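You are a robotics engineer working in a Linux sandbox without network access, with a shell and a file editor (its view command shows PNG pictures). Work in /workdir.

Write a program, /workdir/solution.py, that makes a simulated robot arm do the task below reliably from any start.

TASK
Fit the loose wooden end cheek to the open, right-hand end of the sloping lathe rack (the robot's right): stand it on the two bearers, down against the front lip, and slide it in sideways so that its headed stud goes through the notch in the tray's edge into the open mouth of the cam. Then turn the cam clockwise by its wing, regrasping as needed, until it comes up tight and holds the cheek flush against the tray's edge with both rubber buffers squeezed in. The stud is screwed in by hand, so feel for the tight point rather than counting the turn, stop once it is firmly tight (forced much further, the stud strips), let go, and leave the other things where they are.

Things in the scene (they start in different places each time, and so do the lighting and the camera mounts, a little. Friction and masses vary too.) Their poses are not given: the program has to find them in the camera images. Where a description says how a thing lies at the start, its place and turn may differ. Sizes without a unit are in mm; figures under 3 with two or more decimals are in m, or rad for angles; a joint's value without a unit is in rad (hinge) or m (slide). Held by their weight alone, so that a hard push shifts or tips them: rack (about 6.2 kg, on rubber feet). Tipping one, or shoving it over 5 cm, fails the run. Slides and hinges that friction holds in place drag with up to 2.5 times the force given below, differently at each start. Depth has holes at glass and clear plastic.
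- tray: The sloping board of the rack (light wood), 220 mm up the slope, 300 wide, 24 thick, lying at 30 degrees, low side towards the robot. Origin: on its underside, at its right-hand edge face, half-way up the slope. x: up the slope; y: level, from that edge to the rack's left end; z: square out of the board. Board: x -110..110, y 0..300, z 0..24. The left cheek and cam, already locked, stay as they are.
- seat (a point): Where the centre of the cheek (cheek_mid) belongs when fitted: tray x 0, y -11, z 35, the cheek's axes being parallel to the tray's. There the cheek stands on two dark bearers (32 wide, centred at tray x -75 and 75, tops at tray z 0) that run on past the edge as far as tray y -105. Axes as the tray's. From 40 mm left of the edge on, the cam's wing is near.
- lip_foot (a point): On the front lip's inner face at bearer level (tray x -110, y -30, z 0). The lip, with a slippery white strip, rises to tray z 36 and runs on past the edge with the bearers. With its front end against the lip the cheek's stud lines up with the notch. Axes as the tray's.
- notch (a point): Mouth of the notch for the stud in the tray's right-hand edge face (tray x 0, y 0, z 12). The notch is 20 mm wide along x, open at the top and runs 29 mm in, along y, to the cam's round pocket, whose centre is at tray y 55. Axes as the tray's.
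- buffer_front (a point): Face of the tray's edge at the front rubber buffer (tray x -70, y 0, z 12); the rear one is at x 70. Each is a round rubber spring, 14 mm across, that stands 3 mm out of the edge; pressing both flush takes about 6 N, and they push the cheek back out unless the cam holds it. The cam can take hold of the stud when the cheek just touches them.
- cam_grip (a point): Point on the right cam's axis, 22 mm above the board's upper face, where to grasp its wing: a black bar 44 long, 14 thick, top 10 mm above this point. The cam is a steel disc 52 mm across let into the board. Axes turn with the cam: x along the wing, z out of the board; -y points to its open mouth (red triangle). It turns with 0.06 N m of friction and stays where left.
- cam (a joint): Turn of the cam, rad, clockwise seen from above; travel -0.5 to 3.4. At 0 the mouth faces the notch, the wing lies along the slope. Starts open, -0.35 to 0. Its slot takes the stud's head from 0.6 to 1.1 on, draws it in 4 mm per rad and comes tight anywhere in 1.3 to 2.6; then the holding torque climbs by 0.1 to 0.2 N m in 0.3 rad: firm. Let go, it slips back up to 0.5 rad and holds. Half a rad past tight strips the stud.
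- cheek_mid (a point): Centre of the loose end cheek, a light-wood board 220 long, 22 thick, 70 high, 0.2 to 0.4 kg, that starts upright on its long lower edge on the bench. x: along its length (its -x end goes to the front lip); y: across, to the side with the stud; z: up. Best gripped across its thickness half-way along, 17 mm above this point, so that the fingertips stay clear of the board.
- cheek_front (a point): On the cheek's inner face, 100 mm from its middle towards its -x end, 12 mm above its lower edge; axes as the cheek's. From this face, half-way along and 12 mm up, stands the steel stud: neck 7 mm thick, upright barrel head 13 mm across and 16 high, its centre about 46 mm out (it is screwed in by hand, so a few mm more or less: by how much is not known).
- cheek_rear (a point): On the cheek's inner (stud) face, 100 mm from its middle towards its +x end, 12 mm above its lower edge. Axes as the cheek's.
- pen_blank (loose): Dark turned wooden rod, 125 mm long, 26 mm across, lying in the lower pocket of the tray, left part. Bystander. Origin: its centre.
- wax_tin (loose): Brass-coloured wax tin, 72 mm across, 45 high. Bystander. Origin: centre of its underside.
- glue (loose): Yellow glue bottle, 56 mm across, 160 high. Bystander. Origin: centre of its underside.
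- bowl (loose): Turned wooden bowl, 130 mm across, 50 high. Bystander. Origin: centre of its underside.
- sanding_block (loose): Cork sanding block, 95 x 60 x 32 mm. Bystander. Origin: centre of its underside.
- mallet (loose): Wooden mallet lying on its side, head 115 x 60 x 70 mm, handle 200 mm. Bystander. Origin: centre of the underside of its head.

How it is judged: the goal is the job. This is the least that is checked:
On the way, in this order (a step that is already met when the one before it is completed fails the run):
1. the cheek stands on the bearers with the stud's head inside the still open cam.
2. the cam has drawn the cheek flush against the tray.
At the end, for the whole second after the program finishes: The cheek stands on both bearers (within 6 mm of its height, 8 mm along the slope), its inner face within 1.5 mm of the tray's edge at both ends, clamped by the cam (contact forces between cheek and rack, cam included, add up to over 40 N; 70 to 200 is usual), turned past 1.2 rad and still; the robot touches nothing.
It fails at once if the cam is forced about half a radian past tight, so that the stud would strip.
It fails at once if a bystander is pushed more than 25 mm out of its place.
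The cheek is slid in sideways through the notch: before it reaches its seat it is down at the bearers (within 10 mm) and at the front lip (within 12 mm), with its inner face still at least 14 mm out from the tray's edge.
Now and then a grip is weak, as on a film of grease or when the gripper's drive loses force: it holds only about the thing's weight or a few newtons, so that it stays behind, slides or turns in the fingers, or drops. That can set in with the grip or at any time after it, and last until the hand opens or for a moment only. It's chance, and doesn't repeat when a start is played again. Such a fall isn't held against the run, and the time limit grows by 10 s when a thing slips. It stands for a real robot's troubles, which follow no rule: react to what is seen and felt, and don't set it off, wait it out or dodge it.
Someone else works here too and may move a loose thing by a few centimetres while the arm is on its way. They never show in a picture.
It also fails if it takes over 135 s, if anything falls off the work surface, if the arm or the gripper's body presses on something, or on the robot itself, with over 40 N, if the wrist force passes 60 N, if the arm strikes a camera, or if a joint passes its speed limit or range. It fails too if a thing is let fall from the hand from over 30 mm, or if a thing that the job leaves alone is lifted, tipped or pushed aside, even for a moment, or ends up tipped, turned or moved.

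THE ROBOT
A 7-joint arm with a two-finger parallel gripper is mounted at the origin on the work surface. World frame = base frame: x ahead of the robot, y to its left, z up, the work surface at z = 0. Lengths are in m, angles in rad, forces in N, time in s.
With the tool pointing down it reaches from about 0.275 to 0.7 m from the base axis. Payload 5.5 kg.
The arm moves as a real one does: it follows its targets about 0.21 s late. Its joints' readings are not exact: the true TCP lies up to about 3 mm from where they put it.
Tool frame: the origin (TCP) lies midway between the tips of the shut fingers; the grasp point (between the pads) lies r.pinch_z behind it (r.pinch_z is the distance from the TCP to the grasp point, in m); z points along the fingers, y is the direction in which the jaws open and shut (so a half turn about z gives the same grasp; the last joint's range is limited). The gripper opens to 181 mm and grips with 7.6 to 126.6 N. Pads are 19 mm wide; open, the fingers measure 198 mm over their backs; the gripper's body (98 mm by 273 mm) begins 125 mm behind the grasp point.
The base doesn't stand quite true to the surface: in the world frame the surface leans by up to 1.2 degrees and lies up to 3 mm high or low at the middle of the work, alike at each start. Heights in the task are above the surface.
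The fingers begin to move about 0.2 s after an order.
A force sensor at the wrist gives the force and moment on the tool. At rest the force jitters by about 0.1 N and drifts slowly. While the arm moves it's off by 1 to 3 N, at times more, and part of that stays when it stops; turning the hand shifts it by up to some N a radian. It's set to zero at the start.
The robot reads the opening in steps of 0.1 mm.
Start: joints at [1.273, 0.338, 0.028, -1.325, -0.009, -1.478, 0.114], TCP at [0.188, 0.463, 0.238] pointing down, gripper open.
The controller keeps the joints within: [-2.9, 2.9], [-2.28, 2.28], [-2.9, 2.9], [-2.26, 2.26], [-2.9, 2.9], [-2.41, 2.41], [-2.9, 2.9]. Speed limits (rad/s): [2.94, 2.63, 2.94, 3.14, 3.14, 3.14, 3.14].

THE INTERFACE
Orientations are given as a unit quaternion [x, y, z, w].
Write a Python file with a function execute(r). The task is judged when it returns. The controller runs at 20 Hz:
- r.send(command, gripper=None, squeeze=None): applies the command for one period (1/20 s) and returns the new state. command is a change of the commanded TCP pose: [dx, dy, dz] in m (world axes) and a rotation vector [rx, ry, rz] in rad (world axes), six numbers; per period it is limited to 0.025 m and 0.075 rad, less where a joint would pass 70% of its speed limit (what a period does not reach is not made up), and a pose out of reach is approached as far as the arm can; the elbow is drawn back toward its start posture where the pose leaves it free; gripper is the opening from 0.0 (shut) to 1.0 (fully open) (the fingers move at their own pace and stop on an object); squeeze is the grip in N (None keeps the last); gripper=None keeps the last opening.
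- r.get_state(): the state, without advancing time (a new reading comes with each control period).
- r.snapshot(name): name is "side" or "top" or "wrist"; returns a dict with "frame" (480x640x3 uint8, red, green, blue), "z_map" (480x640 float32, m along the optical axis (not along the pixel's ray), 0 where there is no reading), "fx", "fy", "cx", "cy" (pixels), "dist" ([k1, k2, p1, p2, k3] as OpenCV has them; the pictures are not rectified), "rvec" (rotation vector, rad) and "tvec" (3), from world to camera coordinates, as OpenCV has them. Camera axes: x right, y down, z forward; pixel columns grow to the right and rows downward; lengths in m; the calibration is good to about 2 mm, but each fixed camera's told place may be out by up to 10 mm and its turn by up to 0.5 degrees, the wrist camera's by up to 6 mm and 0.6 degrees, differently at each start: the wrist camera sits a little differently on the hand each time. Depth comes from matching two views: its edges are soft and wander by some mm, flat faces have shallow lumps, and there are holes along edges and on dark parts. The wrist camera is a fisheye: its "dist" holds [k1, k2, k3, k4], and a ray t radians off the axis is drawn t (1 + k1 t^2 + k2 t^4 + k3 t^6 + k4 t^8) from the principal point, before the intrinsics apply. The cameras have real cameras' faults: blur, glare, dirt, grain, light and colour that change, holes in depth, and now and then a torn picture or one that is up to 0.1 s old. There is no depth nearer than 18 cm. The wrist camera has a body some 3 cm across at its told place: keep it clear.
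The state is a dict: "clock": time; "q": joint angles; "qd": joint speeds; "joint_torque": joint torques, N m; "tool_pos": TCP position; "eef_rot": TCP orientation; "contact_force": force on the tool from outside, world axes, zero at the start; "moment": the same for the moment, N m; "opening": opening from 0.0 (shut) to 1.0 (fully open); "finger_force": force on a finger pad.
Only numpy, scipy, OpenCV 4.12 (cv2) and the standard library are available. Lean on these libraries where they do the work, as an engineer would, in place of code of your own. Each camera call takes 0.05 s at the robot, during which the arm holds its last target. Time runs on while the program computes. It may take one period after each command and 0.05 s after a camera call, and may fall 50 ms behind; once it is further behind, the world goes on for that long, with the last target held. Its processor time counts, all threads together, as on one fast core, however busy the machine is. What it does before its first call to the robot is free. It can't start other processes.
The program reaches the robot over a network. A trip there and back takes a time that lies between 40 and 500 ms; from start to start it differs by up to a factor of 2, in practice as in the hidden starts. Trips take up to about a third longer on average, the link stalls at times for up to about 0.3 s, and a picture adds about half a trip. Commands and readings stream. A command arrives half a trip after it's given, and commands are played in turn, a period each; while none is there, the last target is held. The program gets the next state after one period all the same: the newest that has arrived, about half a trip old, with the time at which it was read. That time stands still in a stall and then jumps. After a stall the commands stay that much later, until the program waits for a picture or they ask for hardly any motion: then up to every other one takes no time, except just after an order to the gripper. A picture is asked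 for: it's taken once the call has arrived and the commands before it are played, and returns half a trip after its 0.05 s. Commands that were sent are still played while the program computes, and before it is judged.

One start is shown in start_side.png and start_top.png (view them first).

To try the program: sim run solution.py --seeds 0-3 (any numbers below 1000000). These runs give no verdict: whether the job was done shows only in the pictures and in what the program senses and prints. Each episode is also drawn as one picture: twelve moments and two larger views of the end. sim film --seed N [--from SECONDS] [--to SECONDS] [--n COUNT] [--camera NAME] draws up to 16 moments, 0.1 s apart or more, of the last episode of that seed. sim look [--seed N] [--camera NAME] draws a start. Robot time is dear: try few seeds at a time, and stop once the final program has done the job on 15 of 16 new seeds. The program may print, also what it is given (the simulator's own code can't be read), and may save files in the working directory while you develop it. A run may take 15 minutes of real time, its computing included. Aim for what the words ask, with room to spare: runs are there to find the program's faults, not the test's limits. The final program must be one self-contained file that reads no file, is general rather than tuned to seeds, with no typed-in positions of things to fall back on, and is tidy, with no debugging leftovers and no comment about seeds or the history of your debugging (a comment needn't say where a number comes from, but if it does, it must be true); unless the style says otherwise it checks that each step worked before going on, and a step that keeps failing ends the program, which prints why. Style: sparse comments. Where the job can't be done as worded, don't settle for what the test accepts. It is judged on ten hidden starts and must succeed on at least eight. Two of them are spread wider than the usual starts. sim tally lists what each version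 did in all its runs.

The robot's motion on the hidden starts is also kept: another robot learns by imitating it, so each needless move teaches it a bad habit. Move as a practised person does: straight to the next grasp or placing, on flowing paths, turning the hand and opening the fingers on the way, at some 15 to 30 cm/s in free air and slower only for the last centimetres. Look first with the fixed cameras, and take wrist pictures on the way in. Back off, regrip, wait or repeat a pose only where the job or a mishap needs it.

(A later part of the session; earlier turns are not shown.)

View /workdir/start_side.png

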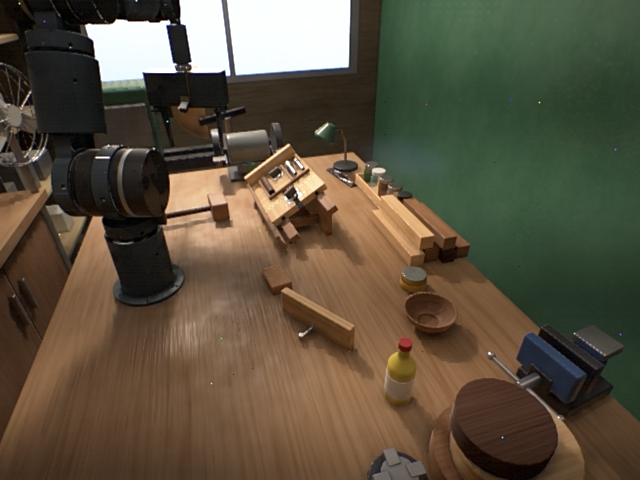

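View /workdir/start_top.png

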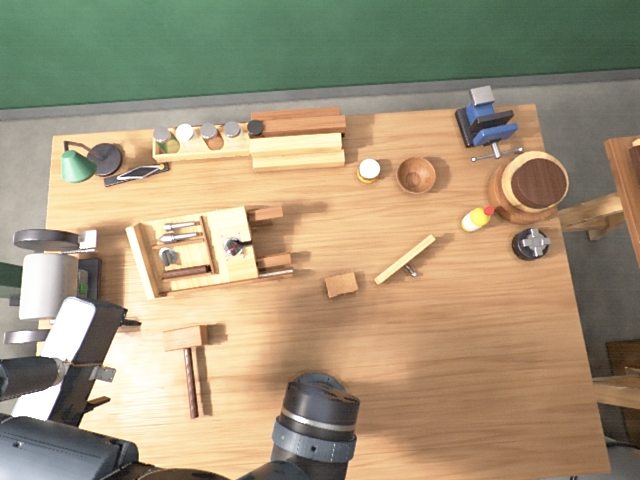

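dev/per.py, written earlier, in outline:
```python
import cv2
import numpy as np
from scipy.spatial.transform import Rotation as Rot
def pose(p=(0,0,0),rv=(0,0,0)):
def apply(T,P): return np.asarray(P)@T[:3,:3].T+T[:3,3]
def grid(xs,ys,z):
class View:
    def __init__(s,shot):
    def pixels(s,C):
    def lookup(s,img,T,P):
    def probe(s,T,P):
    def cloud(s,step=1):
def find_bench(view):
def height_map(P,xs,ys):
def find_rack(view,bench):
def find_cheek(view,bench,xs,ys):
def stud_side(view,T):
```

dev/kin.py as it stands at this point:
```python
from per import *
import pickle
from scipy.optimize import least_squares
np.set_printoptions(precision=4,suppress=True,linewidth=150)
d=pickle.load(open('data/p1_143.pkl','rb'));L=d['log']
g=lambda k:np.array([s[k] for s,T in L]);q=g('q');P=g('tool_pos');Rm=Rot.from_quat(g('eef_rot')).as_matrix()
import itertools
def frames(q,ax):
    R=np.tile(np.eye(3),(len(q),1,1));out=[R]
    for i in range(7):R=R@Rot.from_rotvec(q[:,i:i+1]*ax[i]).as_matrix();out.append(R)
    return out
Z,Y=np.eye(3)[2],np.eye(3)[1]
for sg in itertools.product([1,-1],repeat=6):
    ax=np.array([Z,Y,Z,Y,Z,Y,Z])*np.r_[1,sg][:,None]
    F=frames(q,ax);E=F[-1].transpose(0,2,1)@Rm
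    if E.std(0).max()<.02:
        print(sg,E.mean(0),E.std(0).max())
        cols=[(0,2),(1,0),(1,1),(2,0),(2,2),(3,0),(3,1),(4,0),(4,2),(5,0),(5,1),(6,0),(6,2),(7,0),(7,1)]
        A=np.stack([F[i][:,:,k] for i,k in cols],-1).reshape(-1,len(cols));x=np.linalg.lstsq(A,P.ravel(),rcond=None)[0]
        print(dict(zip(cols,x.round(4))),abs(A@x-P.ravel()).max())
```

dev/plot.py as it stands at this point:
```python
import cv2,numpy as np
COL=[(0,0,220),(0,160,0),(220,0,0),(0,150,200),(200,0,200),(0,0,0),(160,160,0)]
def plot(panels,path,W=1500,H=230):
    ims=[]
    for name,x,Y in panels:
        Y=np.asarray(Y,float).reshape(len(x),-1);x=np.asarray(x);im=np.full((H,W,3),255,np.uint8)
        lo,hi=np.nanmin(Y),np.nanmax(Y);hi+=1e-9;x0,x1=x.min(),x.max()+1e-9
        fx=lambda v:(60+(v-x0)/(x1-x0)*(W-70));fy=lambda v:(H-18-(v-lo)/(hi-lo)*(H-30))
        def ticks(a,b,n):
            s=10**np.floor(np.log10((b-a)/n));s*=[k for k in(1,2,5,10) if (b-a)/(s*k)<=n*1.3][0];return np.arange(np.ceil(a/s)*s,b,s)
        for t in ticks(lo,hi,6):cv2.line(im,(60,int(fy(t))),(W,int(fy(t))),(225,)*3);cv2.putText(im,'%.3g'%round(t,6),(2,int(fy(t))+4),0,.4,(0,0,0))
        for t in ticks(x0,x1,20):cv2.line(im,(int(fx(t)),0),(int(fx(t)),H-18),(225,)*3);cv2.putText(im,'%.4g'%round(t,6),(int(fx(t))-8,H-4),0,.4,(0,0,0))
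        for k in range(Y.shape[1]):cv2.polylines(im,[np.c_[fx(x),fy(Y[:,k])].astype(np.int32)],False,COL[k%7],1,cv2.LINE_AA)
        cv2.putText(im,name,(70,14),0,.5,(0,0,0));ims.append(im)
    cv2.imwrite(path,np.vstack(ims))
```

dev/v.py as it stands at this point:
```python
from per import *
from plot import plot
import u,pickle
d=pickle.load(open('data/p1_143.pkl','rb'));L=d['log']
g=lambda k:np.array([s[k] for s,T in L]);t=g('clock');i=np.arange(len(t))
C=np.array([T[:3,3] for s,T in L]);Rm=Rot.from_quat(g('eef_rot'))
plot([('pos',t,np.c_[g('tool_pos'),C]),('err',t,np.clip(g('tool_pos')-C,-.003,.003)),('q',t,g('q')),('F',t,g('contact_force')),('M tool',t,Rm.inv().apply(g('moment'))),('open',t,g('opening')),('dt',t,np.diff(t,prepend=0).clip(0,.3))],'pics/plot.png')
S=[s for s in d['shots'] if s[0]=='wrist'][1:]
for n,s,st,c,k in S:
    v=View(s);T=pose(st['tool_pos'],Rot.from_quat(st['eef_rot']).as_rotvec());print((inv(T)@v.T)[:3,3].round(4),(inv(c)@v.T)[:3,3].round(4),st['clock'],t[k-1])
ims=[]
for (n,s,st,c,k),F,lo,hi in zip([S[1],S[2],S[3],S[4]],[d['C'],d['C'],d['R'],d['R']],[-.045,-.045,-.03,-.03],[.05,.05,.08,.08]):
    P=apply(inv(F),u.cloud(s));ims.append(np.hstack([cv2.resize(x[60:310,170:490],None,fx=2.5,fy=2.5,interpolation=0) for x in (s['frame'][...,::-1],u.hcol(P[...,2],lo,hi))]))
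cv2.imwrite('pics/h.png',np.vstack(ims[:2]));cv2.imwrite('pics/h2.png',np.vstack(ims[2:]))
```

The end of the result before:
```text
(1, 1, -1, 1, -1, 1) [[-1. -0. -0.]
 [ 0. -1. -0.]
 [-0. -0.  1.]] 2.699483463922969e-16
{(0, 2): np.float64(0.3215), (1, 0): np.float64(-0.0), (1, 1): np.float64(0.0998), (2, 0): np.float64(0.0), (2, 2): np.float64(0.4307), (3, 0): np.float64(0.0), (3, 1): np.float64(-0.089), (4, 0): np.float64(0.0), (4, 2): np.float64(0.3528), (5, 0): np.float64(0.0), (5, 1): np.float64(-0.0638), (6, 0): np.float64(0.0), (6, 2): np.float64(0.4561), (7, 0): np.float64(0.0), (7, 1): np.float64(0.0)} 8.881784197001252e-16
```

```bash
cd /workdir; cat > dev/kin.py <<'E'
from per import *
AX=np.array([[0,0,1],[0,1,0],[0,0,1],[0,-1,0],[0,0,1],[0,-1,0],[0,0,1.]])
OFF=np.array([[0,.0998,0],[0,0,.4307],[0,-.089,0],[0,0,.3528],[0,-.0638,0],[0,0,.4561],[0,0,0]])
LIM=np.array([2.9,2.28,2.9,2.26,2.9,2.41,2.9]);VM=np.array([2.94,2.63,2.94,3.14,3.14,3.14,3.14])
Q0=np.array([1.273,0.338,0.028,-1.325,-0.009,-1.478,0.114])
def fk(q):
    R=np.eye(3);p=np.array([0,0,.3215]);A=[];O=[]
    for i in range(7):
        A.append(R@AX[i]);O.append(p);R=R@cv2.Rodrigues(AX[i]*q[i])[0];p=p+R@OFF[i]
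    T=np.eye(4);T[:3,:3]=R@np.diag([-1,-1,1]);T[:3,3]=p
    return T,np.r_[np.cross(A,p-np.array(O)).T,np.array(A).T]
def ik(q,G,k,w=np.ones(7)):
    for it in range(3):
        T,J=fk(q);e=np.r_[G[:3,3]-T[:3,3],cv2.Rodrigues(G[:3,:3]@T[:3,:3].T)[0].ravel()];Jp=np.linalg.pinv(J)
        q=q+Jp@e+(it==0)*k*(np.eye(7)-Jp@J)@(w*(Q0-q))
    return q
E
cat > dev/v.py <<'E'
from kin import *
from plot import plot
import pickle
np.set_printoptions(precision=3,suppress=True,linewidth=150)
d=pickle.load(open('data/p1_143.pkl','rb'));L=d['log']
g=lambda k:np.array([s[k] for s,T in L]);t=g('clock');Q=g('q')
C=np.array([T[:3,3] for s,T in L]);Rm=Rot.from_quat(g('eef_rot')).as_matrix()
for w in [np.ones(7),np.r_[np.ones(6),0],np.array([0,0,1,0,0,0,0]),np.array([0,1,1,1,1,1,0])]:
 for k in [0,.01,.02,.03,.05,.1,.2]:
    q=Q0;o=[]
    for s,T in L[:150]:q=ik(q,T,k,w);o.append(q)
    o=np.array(o);print(w,k,abs(o[:-11]-Q[11:150])[:55].mean().round(3),abs(o[:-11]-Q[11:150])[70:].mean().round(3))
F=g('contact_force');M=g('moment')
A=np.concatenate([Rm,np.tile(np.eye(3),(len(t),1,1))],2).reshape(-1,6);x=np.linalg.lstsq(A,F.ravel(),rcond=None)[0];print(x)
rF=F-(A@x).reshape(-1,3)
Mt=np.einsum('nij,ni->nj',Rm,M);Ft=np.einsum('nij,ni->nj',Rm,F)
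plot([('err',t[11:],np.clip(g('tool_pos')[11:]-C[:-11],-.01,.01)),('rF',t,rF),('Ft',t,Ft),('Mw',t,M),('Mz',t,Mt[:,2])],'pics/plot.png')
E
python3 dev/v.py
```

View /workdir/pics/plot.png

```text
[1. 1. 1. 1. 1. 1. 1.] 0 0.013 0.128
[1. 1. 1. 1. 1. 1. 1.] 0.01 0.012 0.074
[1. 1. 1. 1. 1. 1. 1.] 0.02 0.011 0.051
[1. 1. 1. 1. 1. 1. 1.] 0.03 0.011 0.041
[1. 1. 1. 1. 1. 1. 1.] 0.05 0.009 0.033
[1. 1. 1. 1. 1. 1. 1.] 0.1 0.007 0.029
[1. 1. 1. 1. 1. 1. 1.] 0.2 0.007 0.029
[1. 1. 1. 1. 1. 1. 0.] 0 0.013 0.128
[1. 1. 1. 1. 1. 1. 0.] 0.01 0.015 0.132
[1. 1. 1. 1. 1. 1. 0.] 0.02 0.017 0.132
[1. 1. 1. 1. 1. 1. 0.] 0.03 0.018 0.132
[1. 1. 1. 1. 1. 1. 0.] 0.05 0.02 0.13
[1. 1. 1. 1. 1. 1. 0.] 0.1 0.023 0.129
[1. 1. 1. 1. 1. 1. 0.] 0.2 0.025 0.129
[0 0 1 0 0 0 0] 0 0.013 0.128
[0 0 1 0 0 0 0] 0.01 0.007 0.073
[0 0 1 0 0 0 0] 0.02 0.004 0.034
[0 0 1 0 0 0 0] 0.03 0.008 0.009
[0 0 1 0 0 0 0] 0.05 0.018 0.023
[0 0 1 0 0 0 0] 0.1 0.037 0.047
[0 0 1 0 0 0 0] 0.2 0.057 0.052
[0 1 1 1 1 1 0] 0 0.013 0.128
[0 1 1 1 1 1 0] 0.01 0.009 0.058
[0 1 1 1 1 1 0] 0.02 0.005 0.017
[0 1 1 1 1 1 0] 0.03 0.003 0.009
[0 1 1 1 1 1 0] 0.05 0.007 0.035
[0 1 1 1 1 1 0] 0.1 0.017 0.055
[0 1 1 1 1 1 0] 0.2 0.03 0.06
[ 7.746 -1.6    0.498 -1.531 -7.768  0.469]
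```

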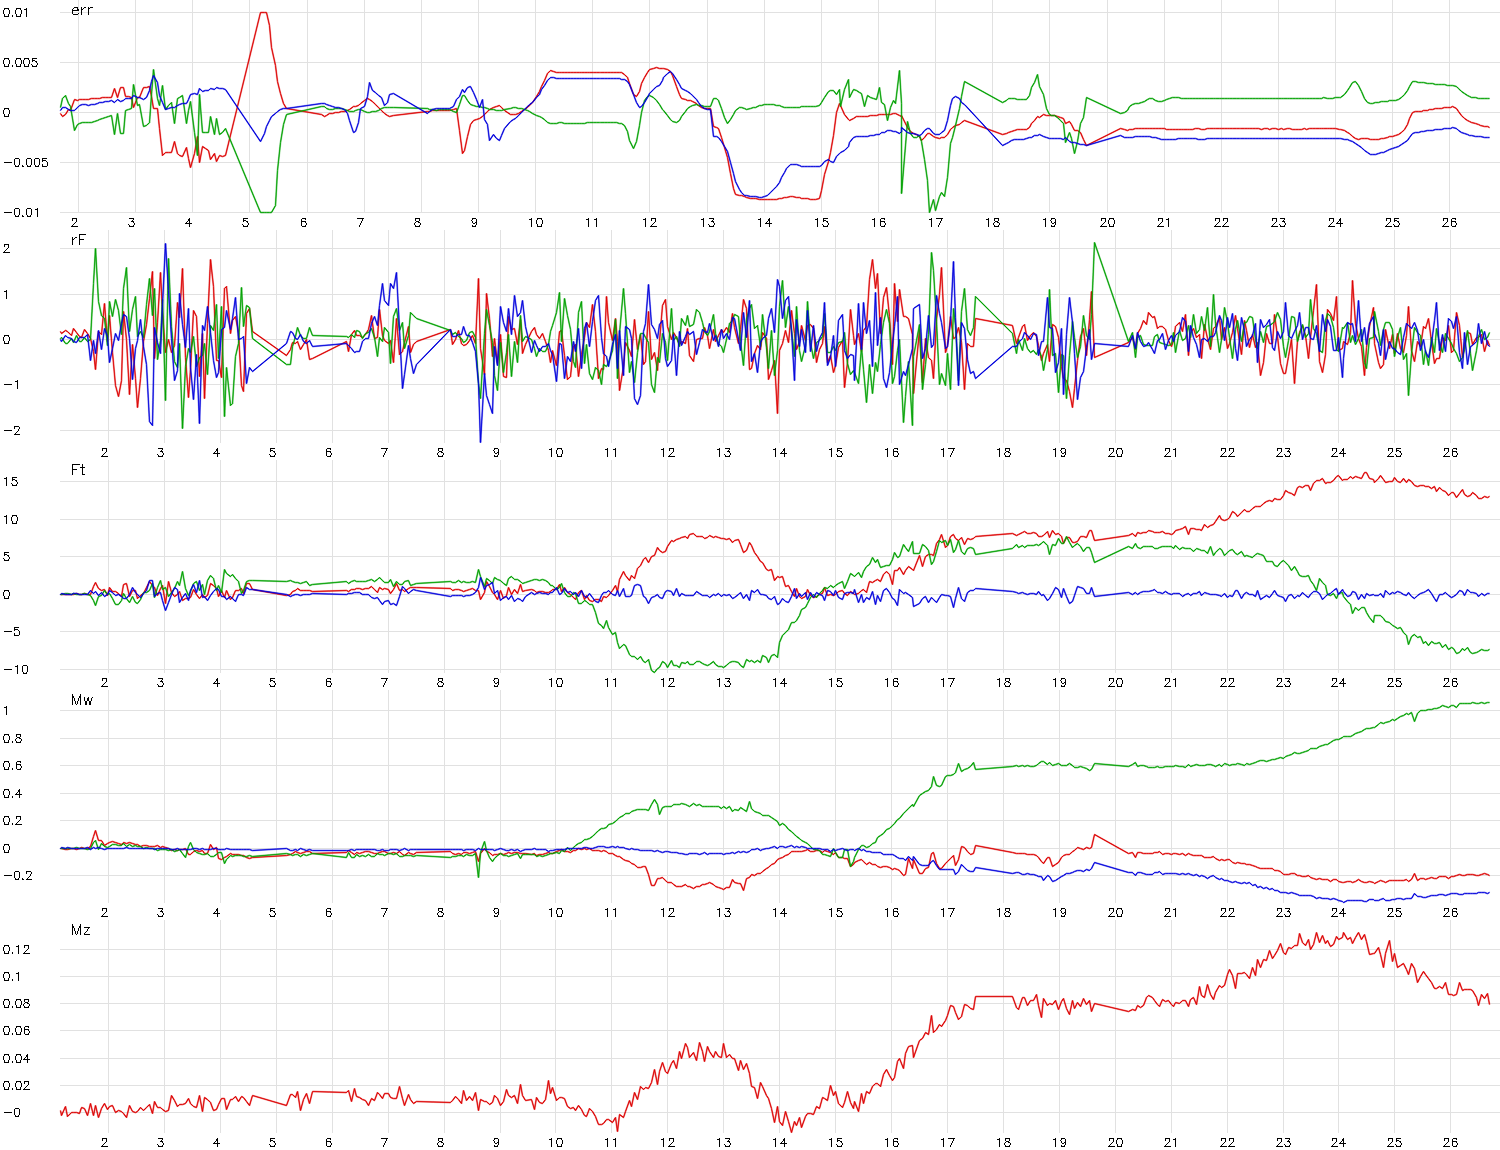

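```bash
cd /workdir; cat > dev/v.py <<'E'
from kin import *
from plot import plot
import pickle
np.set_printoptions(precision=4,suppress=True,linewidth=170)
d=pickle.load(open('data/p1_143.pkl','rb'));L=d['log']
g=lambda k:np.array([s[k] for s,T in L]);t=g('clock');Q=g('q')
C=np.array([T for s,T in L]);Rm=Rot.from_quat(g('eef_rot')).as_matrix()
er=Rot.from_matrix(Rm[11:]@C[:-11,:3,:3].transpose(0,2,1)).as_rotvec()
k=t[11:]>5.5
plot([('err',t[11:][k],np.clip(g('tool_pos')[11:]-C[:-11,:3,3],-.01,.01)[k]),('erot',t[11:][k],er.clip(-.02,.02)[k]),('qd 1-3',t[11:][k],g('qd')[11:,:3].clip(-.1,.1)[k]),('qd4-6',t[11:][k],g('qd')[11:,3:6].clip(-.1,.1)[k]),('tau',t[11:][k],g('joint_torque')[11:,[0,4,5,6]][k])],'pics/plot.png')
E
python3 dev/v.py
```

View /workdir/pics/plot.png

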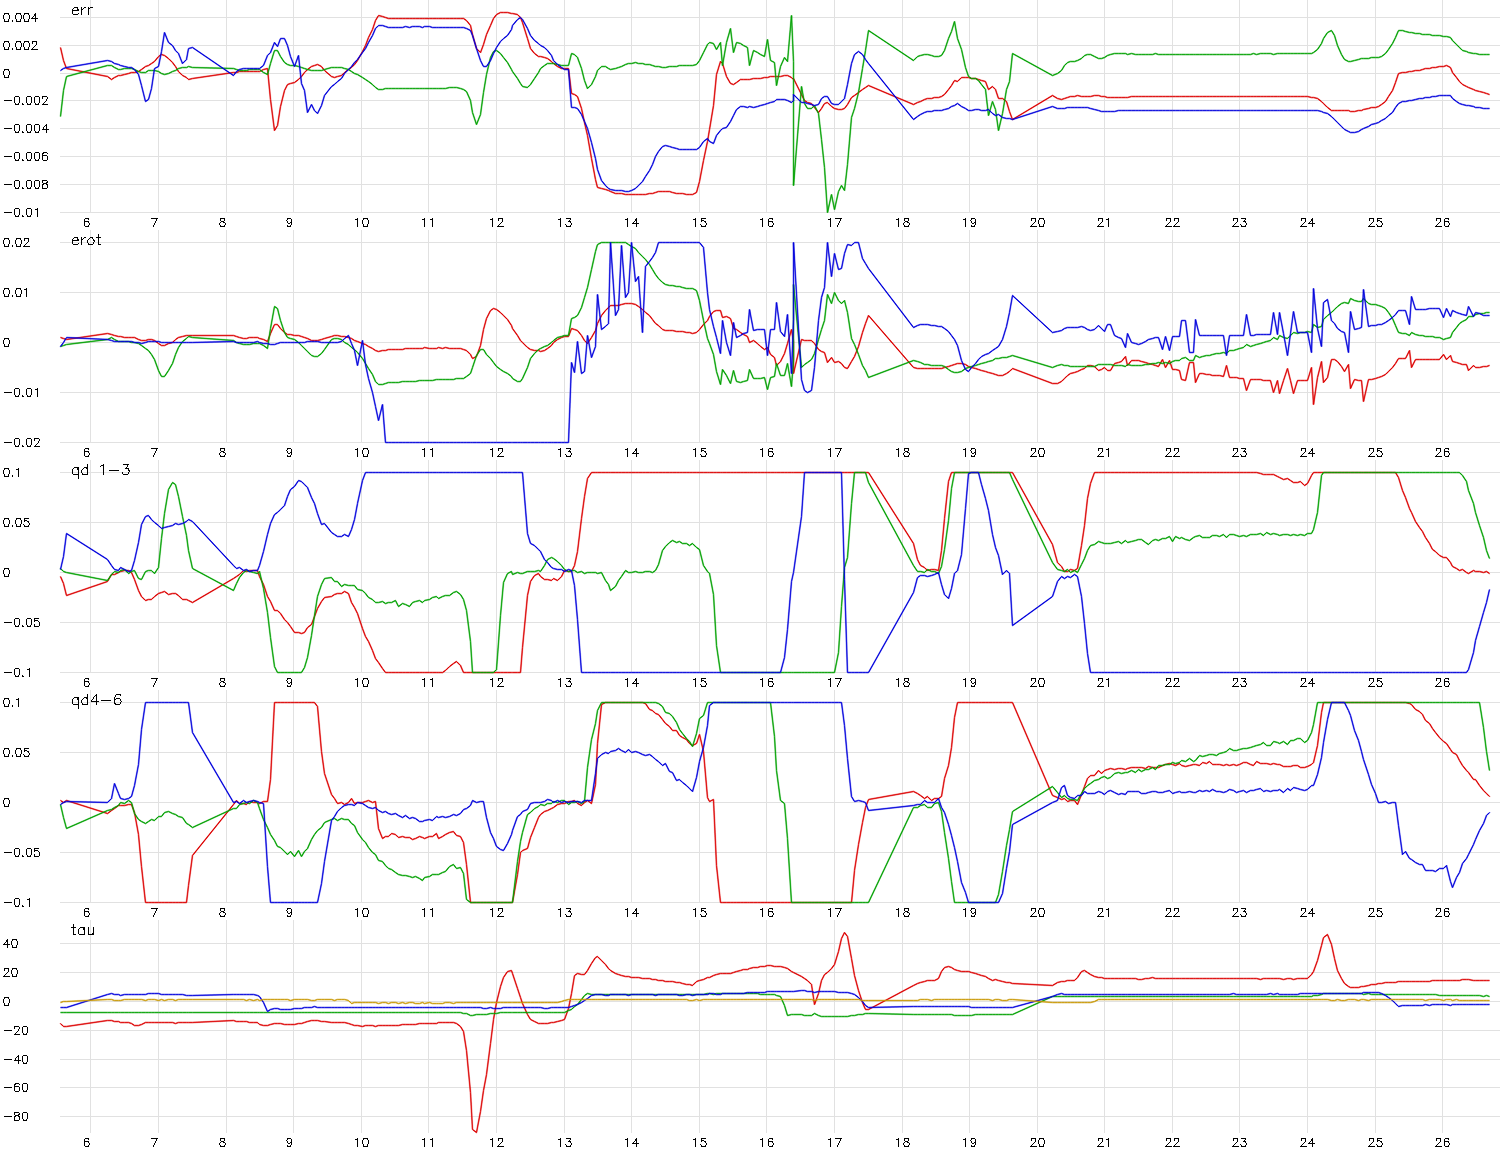

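```bash
cd /workdir; cat > dev/v.py <<'E'
from per import *
import pickle,glob
np.set_printoptions(precision=4,suppress=True,linewidth=170)
S=[]
for f in sorted(glob.glob('data/g*.pkl')):
    d=pickle.load(open(f,'rb'));S.append((d['wrist'][0],d['state']))
v=View(S[0][0]);st=S[0][1];H=inv(pose(st['tool_pos'],Rot.from_quat(st['eef_rot']).as_rotvec()))@v.T
d=pickle.load(open('data/p1_143.pkl','rb'));S+=[(s,st) for n,s,st,c,k in d['shots'] if n=='wrist']
rows=[]
for s,st in S[:12]:
    v=View(s);v.T=H;P=v.cloud();o=st['opening']*.181/2
    P=P[(abs(P[:,0])<.04)&(abs(P[:,2]+.03)<.05)&(abs(abs(P[:,1])-o)<.03)]
    im=np.full((300,480,3),255,np.uint8)
    for p in P:
        c=(0,0,200) if p[1]>0 else (200,0,0)
        cv2.circle(im,(int(120+p[0]*3e3),int(240+p[2]*3e3)),1,c,-1);cv2.circle(im,(int(360+(abs(p[1])-o)*3e3),int(240+p[2]*3e3)),1,c,-1)
    for x in (120,360):cv2.line(im,(x,0),(x,300),(0,160,0))
    cv2.line(im,(0,240),(480,240),(0,160,0));cv2.rectangle(im,(0,0),(479,299),0);rows.append(im)
cv2.imwrite('pics/h.png',np.vstack([np.hstack(rows[i:i+3]) for i in (0,3,6,9)]))
print(H)
E
python3 dev/v.py
```

View /workdir/pics/h.png

```text
[[ 0.0009 -0.9777 -0.2098  0.0755]
 [ 1.      0.0011 -0.0007 -0.0023]
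 [ 0.001  -0.2098  0.9777 -0.2447]
 [ 0.      0.      0.      1.    ]]
```

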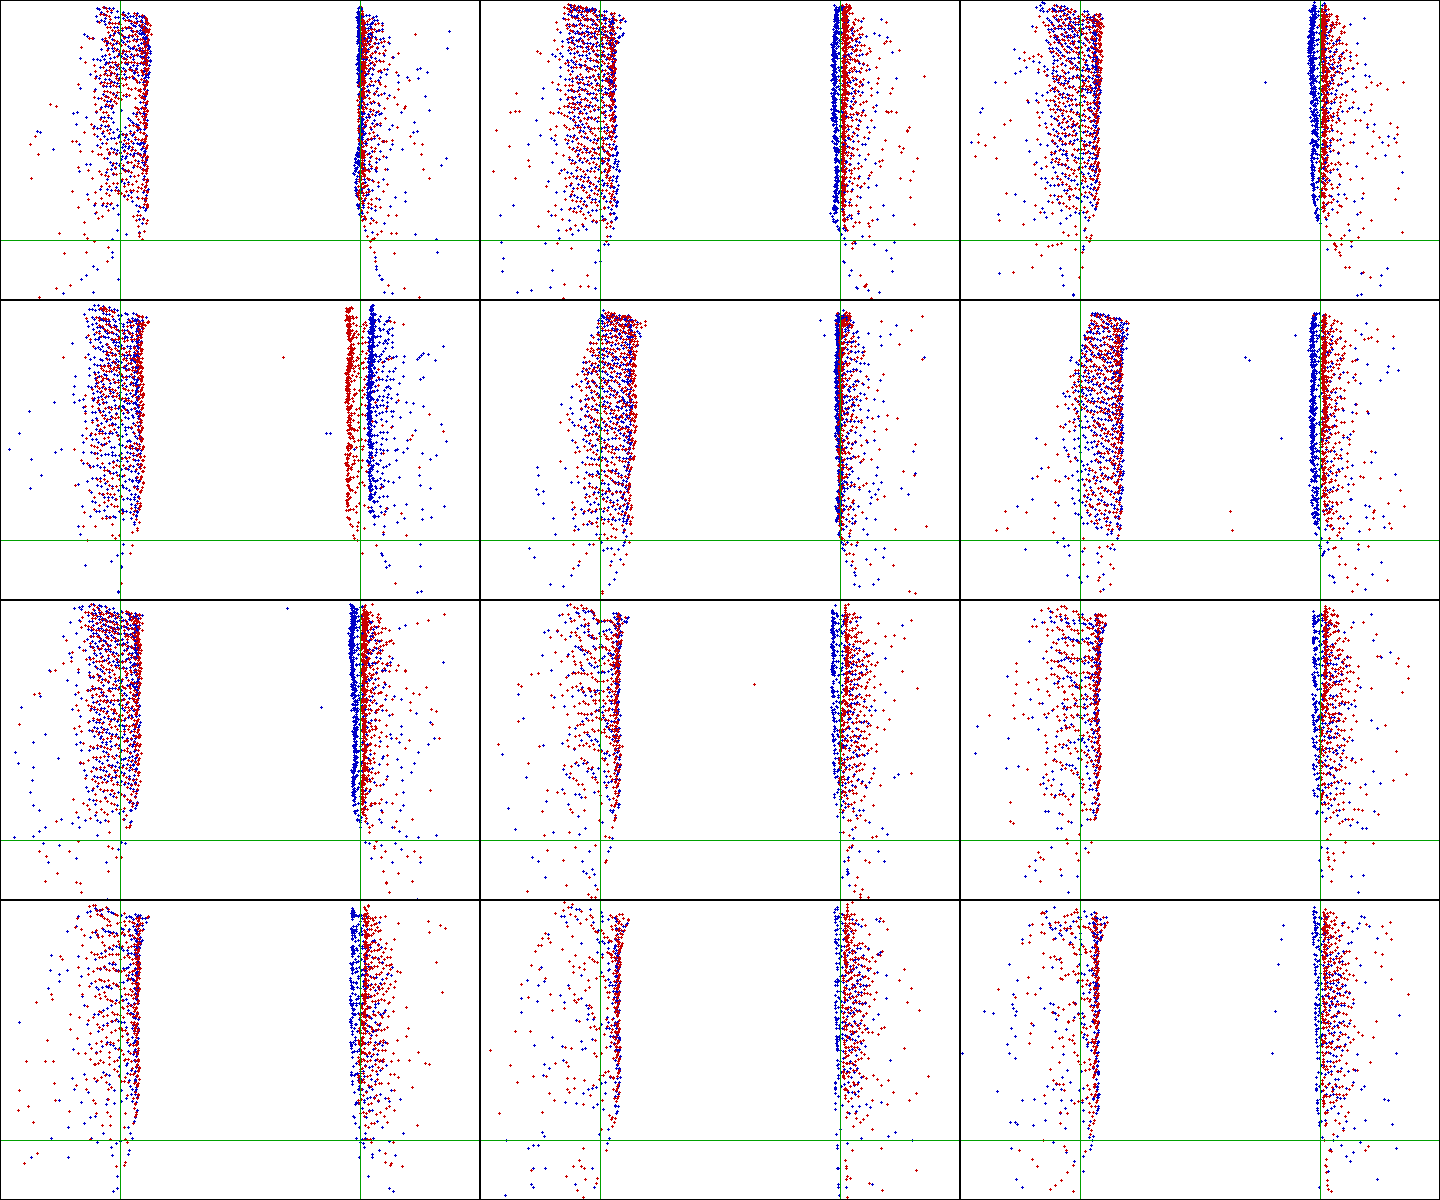

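```bash
cd /workdir; cat >> dev/per.py <<'E'
MOUNT=pose((.07548,-.00234,-.24466));MOUNT[:3,:3]=Rot.from_matrix([[9.15114140e-04,-9.77748417e-01,-2.09778920e-01],[9.99999122e-01,1.09574475e-03,-7.44828671e-04],[9.58119203e-04,-2.09778054e-01,9.77748562e-01]]).as_matrix()
def shape(tops,rims):
    faces=np.vstack([grid(np.linspace(a,b,2+int((b-a)/6)),np.linspace(c,d,2+int((d-c)/6)),z).reshape(-1,3) for a,b,c,d,z in tops])
    pts,nrm=[],[]
    for x0,y0,x1,y1,z in rims:
        L=np.hypot(x1-x0,y1-y0);n=2+int(L/4)
        pts.append(np.linspace((x0,y0,z),(x1,y1,z),n));nrm.append(np.tile(((y1-y0)/L,(x0-x1)/L,0),(n,1)))
    return faces*MM,np.vstack(pts)*MM,np.vstack(nrm)
def bar(a,b,z):
    return shape([(5-a,a-5,4-b,b-4,z)],[(5-a,-b,a-5,-b,z),(a,4-b,a,b-4,z),(a-5,b,5-a,b,z),(-a,b-4,-a,4-b,z)])
CHEEK=bar(110,11,35);WING=bar(22,7,10)
TRAY=shape([(35,102,8,105,24),(-100,-35,8,105,24),(65,85,-98,-10,0),(-85,-65,-98,-10,0)],
  [(20,0,105,0,24),(-100,0,-20,0,24),(110,5,110,280,24),(91,-100,91,-10,0),(59,-10,59,-100,0),(-59,-100,-59,-10,0),(64,-105,86,-105,0),(-86,-105,-64,-105,0)])
def fit(view,T,model,slack,gates=(.014,.008,.005,.005),dbg=False):
    faces,pts,nrm=model;T0=T
    for gate in gates:
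        M=view.probe(T,faces);ef=M[:,2]-faces[:,2];kf=abs(ef)<gate*1.5
        t=np.linspace(-gate,gate,21)
        h=view.probe(T,pts[:,None]+nrm[:,None]*t[:,None])[...,2]-pts[:,None,2]
        h=h-np.nanmedian(np.r_[ef[kf],0])
        solid=np.clip(1.5+h/.008,0,1)
        with np.errstate(invalid='ignore'):
            ke=(np.nan_to_num(solid[:,:7]).max(1)>.9)&(np.nan_to_num(solid[:,-2:],nan=1).min(1)<.1)&~(h>.012).any(1)&(np.isnan(h).sum(1)<9)
        first=np.nan_to_num(solid).argmax(1);solid[np.arange(21)<first[:,None]]=1
        ee=(np.nan_to_num(solid,nan=.3).mean(1)-.5)*(t[1]-t[0])*21
        P=np.vstack([M[kf],pts[ke]]);N=np.vstack([np.tile((0,0,1.),(kf.sum(),1)),nrm[ke]]);e=np.r_[ef[kf],ee[ke]]
        A=np.c_[N,np.cross(P,N)];D=inv(T)@T0;d0=np.r_[D[:3,3],Rot.from_matrix(D[:3,:3]).as_rotvec()]
        x=np.zeros(6);w=np.ones(len(e))
        for _ in range(3):
            x=np.linalg.lstsq(np.vstack([A*w[:,None]/.003,np.diag(1/np.array(slack))]),np.r_[e*w/.003,d0/slack],rcond=None)[0]
            w=1/np.sqrt(1+((e-A@x)/(gate/3))**2)
        T=T@pose(x[:3],x[3:])
    if dbg:
        for n in np.unique(nrm.round(1),axis=0):
            k=ke&(abs(nrm-n).sum(1)<.1)
            if k.any():print('   ',n,k.sum(),(ee[k].mean()*1e3).round(2),(ee[k].std()*1e3).round(2),end=';')
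        print()
    return T,(abs(ef)<.004).mean(),ke.mean()
def finger_offset(view,half):
    P=apply(MOUNT@inv(view.T),view.cloud());off=np.zeros(3)
    P=P[(abs(P[:,0])<.025)&(abs(P[:,2]+.04)<.025)&(abs(abs(P[:,1])-half)<.016)]
    from scipy.ndimage import gaussian_filter1d
    def mode(v,c):
        h,b=np.histogram(v,np.arange(c-.01,c+.01,.0001));return b[gaussian_filter1d(h*1.,7).argmax()]+.00005
    x=mode(P[:,0],.0095);pad=P[P[:,0]<x-.003,1]
    ya,yb=mode(pad,half),mode(pad,-half);y=(ya+yb)/2
    T=view.T@inv(MOUNT)@pose((x-.0095,y,0));zs=np.arange(-.03,.02,.0005)
    G=np.array([[(.0095,s*(half+d),z) for z in zs] for s in(1,-1) for d in (.002,.003,.004)])
    m=view.probe(T,G);ok=m[...,2]-zs<.02
    tip=np.median([zs[np.nonzero(o)[0].max()] for o in ok])
    return np.array([x-.0095,y,tip,(ya-yb)/2-half])
E
cat > dev/v.py <<'E'
from per import *
import pickle,glob,time
np.set_printoptions(precision=2,suppress=True,linewidth=170)
def sh(T,ref):D=inv(ref)@T;return np.r_[D[:3,3]*1e3,np.degrees(Rot.from_matrix(D[:3,:3]).as_rotvec())]
for f in sorted(glob.glob('data/g*.pkl')):
    d=pickle.load(open(f,'rb'));print(finger_offset(View(d['wrist'][0]),.0905)*1e3)
    for s in d['top']:
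        v=View(s);b=find_bench(v)
        if s is d['top'][0]:R,_=find_rack(v,b);C,_=find_cheek(v,b,np.arange(.15,.8,.005),np.arange(-.7,.15,.005))
        a=fit(v,R,TRAY,(.02,.02,.02,.1,.1,.1),(.02,.014,.01));c=fit(v,C,CHEEK,(.02,.02,.02,.002,.002,.1),(.016,.012,.01))
        print('  top',sh(a[0],R),np.array(a[1:]),sh(c[0],C),np.array(c[1:]))
d=pickle.load(open('data/p1_143.pkl','rb'));S=[(s,st) for n,s,st,c,k in d['shots'] if n=='wrist']
for i,(s,st) in enumerate(S):
    v=View(s);print(i,finger_offset(v,st['opening']*.0905)*1e3)
    t=time.time()
    if i in(1,2,3):a=fit(v,d['C'],CHEEK,(.02,.02,.02,.002,.02,.2),dbg=1);print(sh(a[0],d['C']),a[1:])
    if i in(1,2,3,4,5,6):a=fit(v,d['R'],TRAY,(.02,.02,.02,.1,.1,.1),dbg=1);print(sh(a[0],d['R']),a[1:])
    if i in(4,5):W=a[0]@pose((0,.055,.046));w=fit(v,W,WING,(.004,.004,.004,.002,.002,.5),(.008,.006,.005,.005),dbg=1);print('wing',sh(w[0],W),w[1:],time.time()-t)
E
python3 dev/v.py
```

```text
[-0.95  0.4  -5.25  0.25]
  top [-3.8  -0.61  2.45  0.19 -0.13  0.08] [0.83 0.71] [-2.09 -2.03 -4.82  0.   -0.06 -0.62] [0.57 0.97]
  top [-4.14 -3.11  2.52 -0.48  0.44 -0.45] [0.77 0.68] [ 4.09 -2.63 -3.47 -0.   -0.01 -0.84] [0.57 0.91]
[-5.15  1.45 -3.5  -0.2 ]
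  top [-5.41  2.21  2.44 -0.68 -0.17 -0.63] [0.83 0.76] [ 1.18 -1.32 -2.03  0.   -0.   -0.76] [0.64 0.97]
  top [-6.21  3.03  2.66 -0.55 -0.17 -0.65] [0.76 0.71] [-5.4  -1.57 -2.81  0.    0.02 -0.63] [0.52 0.93]
[-3.85  1.9  -8.   -0.35]
  top [-0.97  4.04  0.82  0.35  0.2  -0.22] [0.82 0.69] [-0.17 -1.58 -2.47  0.   -0.08  2.87] [0.66 0.98]
  top [-2.05  3.65  1.02 -0.32  0.22 -0.65] [0.84 0.79] [-3.37 -2.41 -3.89  0.01 -0.01  3.02] [0.6 0.9]
[-3.25 -3.55 -5.75 -0.2 ]
  top [-7.39  0.84  3.21  0.23  0.03  0.6 ] [0.82 0.78] [ 0.49 -2.83 -2.55  0.   -0.03 -0.86] [0.66 0.98]
  top [-7.7   0.36  2.26  0.01  0.02  0.59] [0.78 0.79] [ 0.43 -2.47 -2.46  0.01 -0.02 -1.1 ] [0.64 0.97]
[ 0.45  0.3  -1.5  -0.25]
  top [-1.79  2.48 -1.25  1.05  0.08  1.39] [0.81 0.69] [-1.29 -1.21 -5.39 -0.    0.03 -3.44] [0.57 0.97]
  top [-0.99  1.59 -1.23  1.58 -0.02  1.37] [0.8  0.72] [-0.43 -1.52 -4.95  0.    0.02 -4.08] [0.54 0.95]
[ 3.85  1.9  -1.5  -0.55]
  top [-4.93 -4.46  3.13 -0.32 -0.05  0.39] [0.76 0.74] [-0.9  -3.05 -4.51  0.01 -0.07  0.33] [0.57 0.96]
  top [-5.34 -4.03  2.89  0.02 -0.3   0.37] [0.81 0.77] [-1.76 -3.23 -3.12  0.01 -0.09  1.15] [0.56 0.93]
0 [ -3.85   1.65 -10.25  -0.2 ]
1 [-3.75  2.1  -8.   -0.05]
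    [ 0. -1.  0.] 53 -1.52 1.04;    [0. 1. 0.] 52 -1.78 1.11;    [1. 0. 0.] 5 -0.1 0.46;
[-0.44 -2.43  3.25 -0.   -0.25  5.18] (np.float64(0.9527027027027027), np.float64(0.9322033898305084))
    [-1.  0.  0.] 23 -0.13 0.71;    [ 0. -1.  0.] 6 0.9 1.71;    [1. 0. 0.] 15 -0.03 0.37;
[-1.95 -5.6   9.7   0.16 -0.14 -0.49] (np.float64(0.8819672131147541), np.float64(0.21890547263681592))
2 [-3.55  1.6  -8.5  -0.15]
    [ 0. -1.  0.] 53 -1.7 0.8;    [0. 1. 0.] 53 -1.95 0.94;    [1. 0. 0.] 5 0.08 0.23;
[-1.12 -2.44  3.34 -0.   -0.3   5.07] (np.float64(0.9324324324324325), np.float64(0.940677966101695))
    [-1.  0.  0.] 22 0.12 0.82;    [ 0. -1.  0.] 14 0.44 1.12;    [1. 0. 0.] 17 0.38 0.52;
[-2.28 -6.14  9.75  0.17 -0.16 -0.13] (np.float64(0.8524590163934426), np.float64(0.263681592039801))
3 [-3.75  2.1  -8.   -0.45]
    [ 0. -1.  0.] 45 -1.43 0.73;    [0. 1. 0.] 45 -1.59 0.67;    [1. 0. 0.] 5 0.11 0.37;
[-0.95 -3.08  3.28 -0.   -0.02  4.97] (np.float64(0.8378378378378378), np.float64(0.8050847457627118))
    [-1.  0.  0.] 3 -0.92 0.66;    [ 0. -1.  0.] 6 0.09 1.25;
[-1.19 -7.56  9.72  0.01 -0.26 -0.2 ] (np.float64(0.45737704918032784), np.float64(0.04477611940298507))
4 [-3.45  1.4  -8.5   0.25]
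    [-1.  0.  0.] 22 -1.54 0.85;    [ 0. -1.  0.] 42 -0.26 1.54;    [1. 0. 0.] 100 -0.28 1.53;
[-9.69  1.83  8.47  0.43 -0.23  0.18] (np.float64(0.8163934426229508), np.float64(0.8159203980099502))
    [-1.  0.  0.] 3 -1.4 0.25;    [ 0. -1.  0.] 10 0.77 0.79;    [0. 1. 0.] 10 0.76 1.0;    [1. 0. 0.] 3 -0.68 0.5;
wing [ 2.02 -0.81 -0.4   0.    0.    5.74] (np.float64(1.0), np.float64(1.0)) 0.013564586639404297
5 [-3.95  1.35 -7.    0.1 ]
    [-1.  0.  0.] 24 -0.71 0.72;    [ 0. -1.  0.] 32 -0.11 0.99;    [1. 0. 0.] 100 -0.16 1.71;
[-8.88  3.92  6.67  0.34 -0.18  0.13] (np.float64(0.6688524590163935), np.float64(0.7761194029850746))
    [-1.  0.  0.] 3 0.1 0.54;    [ 0. -1.  0.] 10 -0.57 0.26;    [0. 1. 0.] 10 -0.88 0.74;    [1. 0. 0.] 3 0.38 0.4;
wing [ 1.26 -0.71 -0.24  0.    0.    5.08] (np.float64(1.0), np.float64(1.0)) 0.014430761337280273
6 [-3.85  1.3  -7.    0.05]
    [-1.  0.  0.] 22 0.73 0.33;    [ 0. -1.  0.] 59 0.04 1.29;    [1. 0. 0.] 49 0.32 1.08;
[-2.49  8.19  7.75 -0.39 -0.95 -0.06] (np.float64(0.8278688524590164), np.float64(0.6467661691542289))
```

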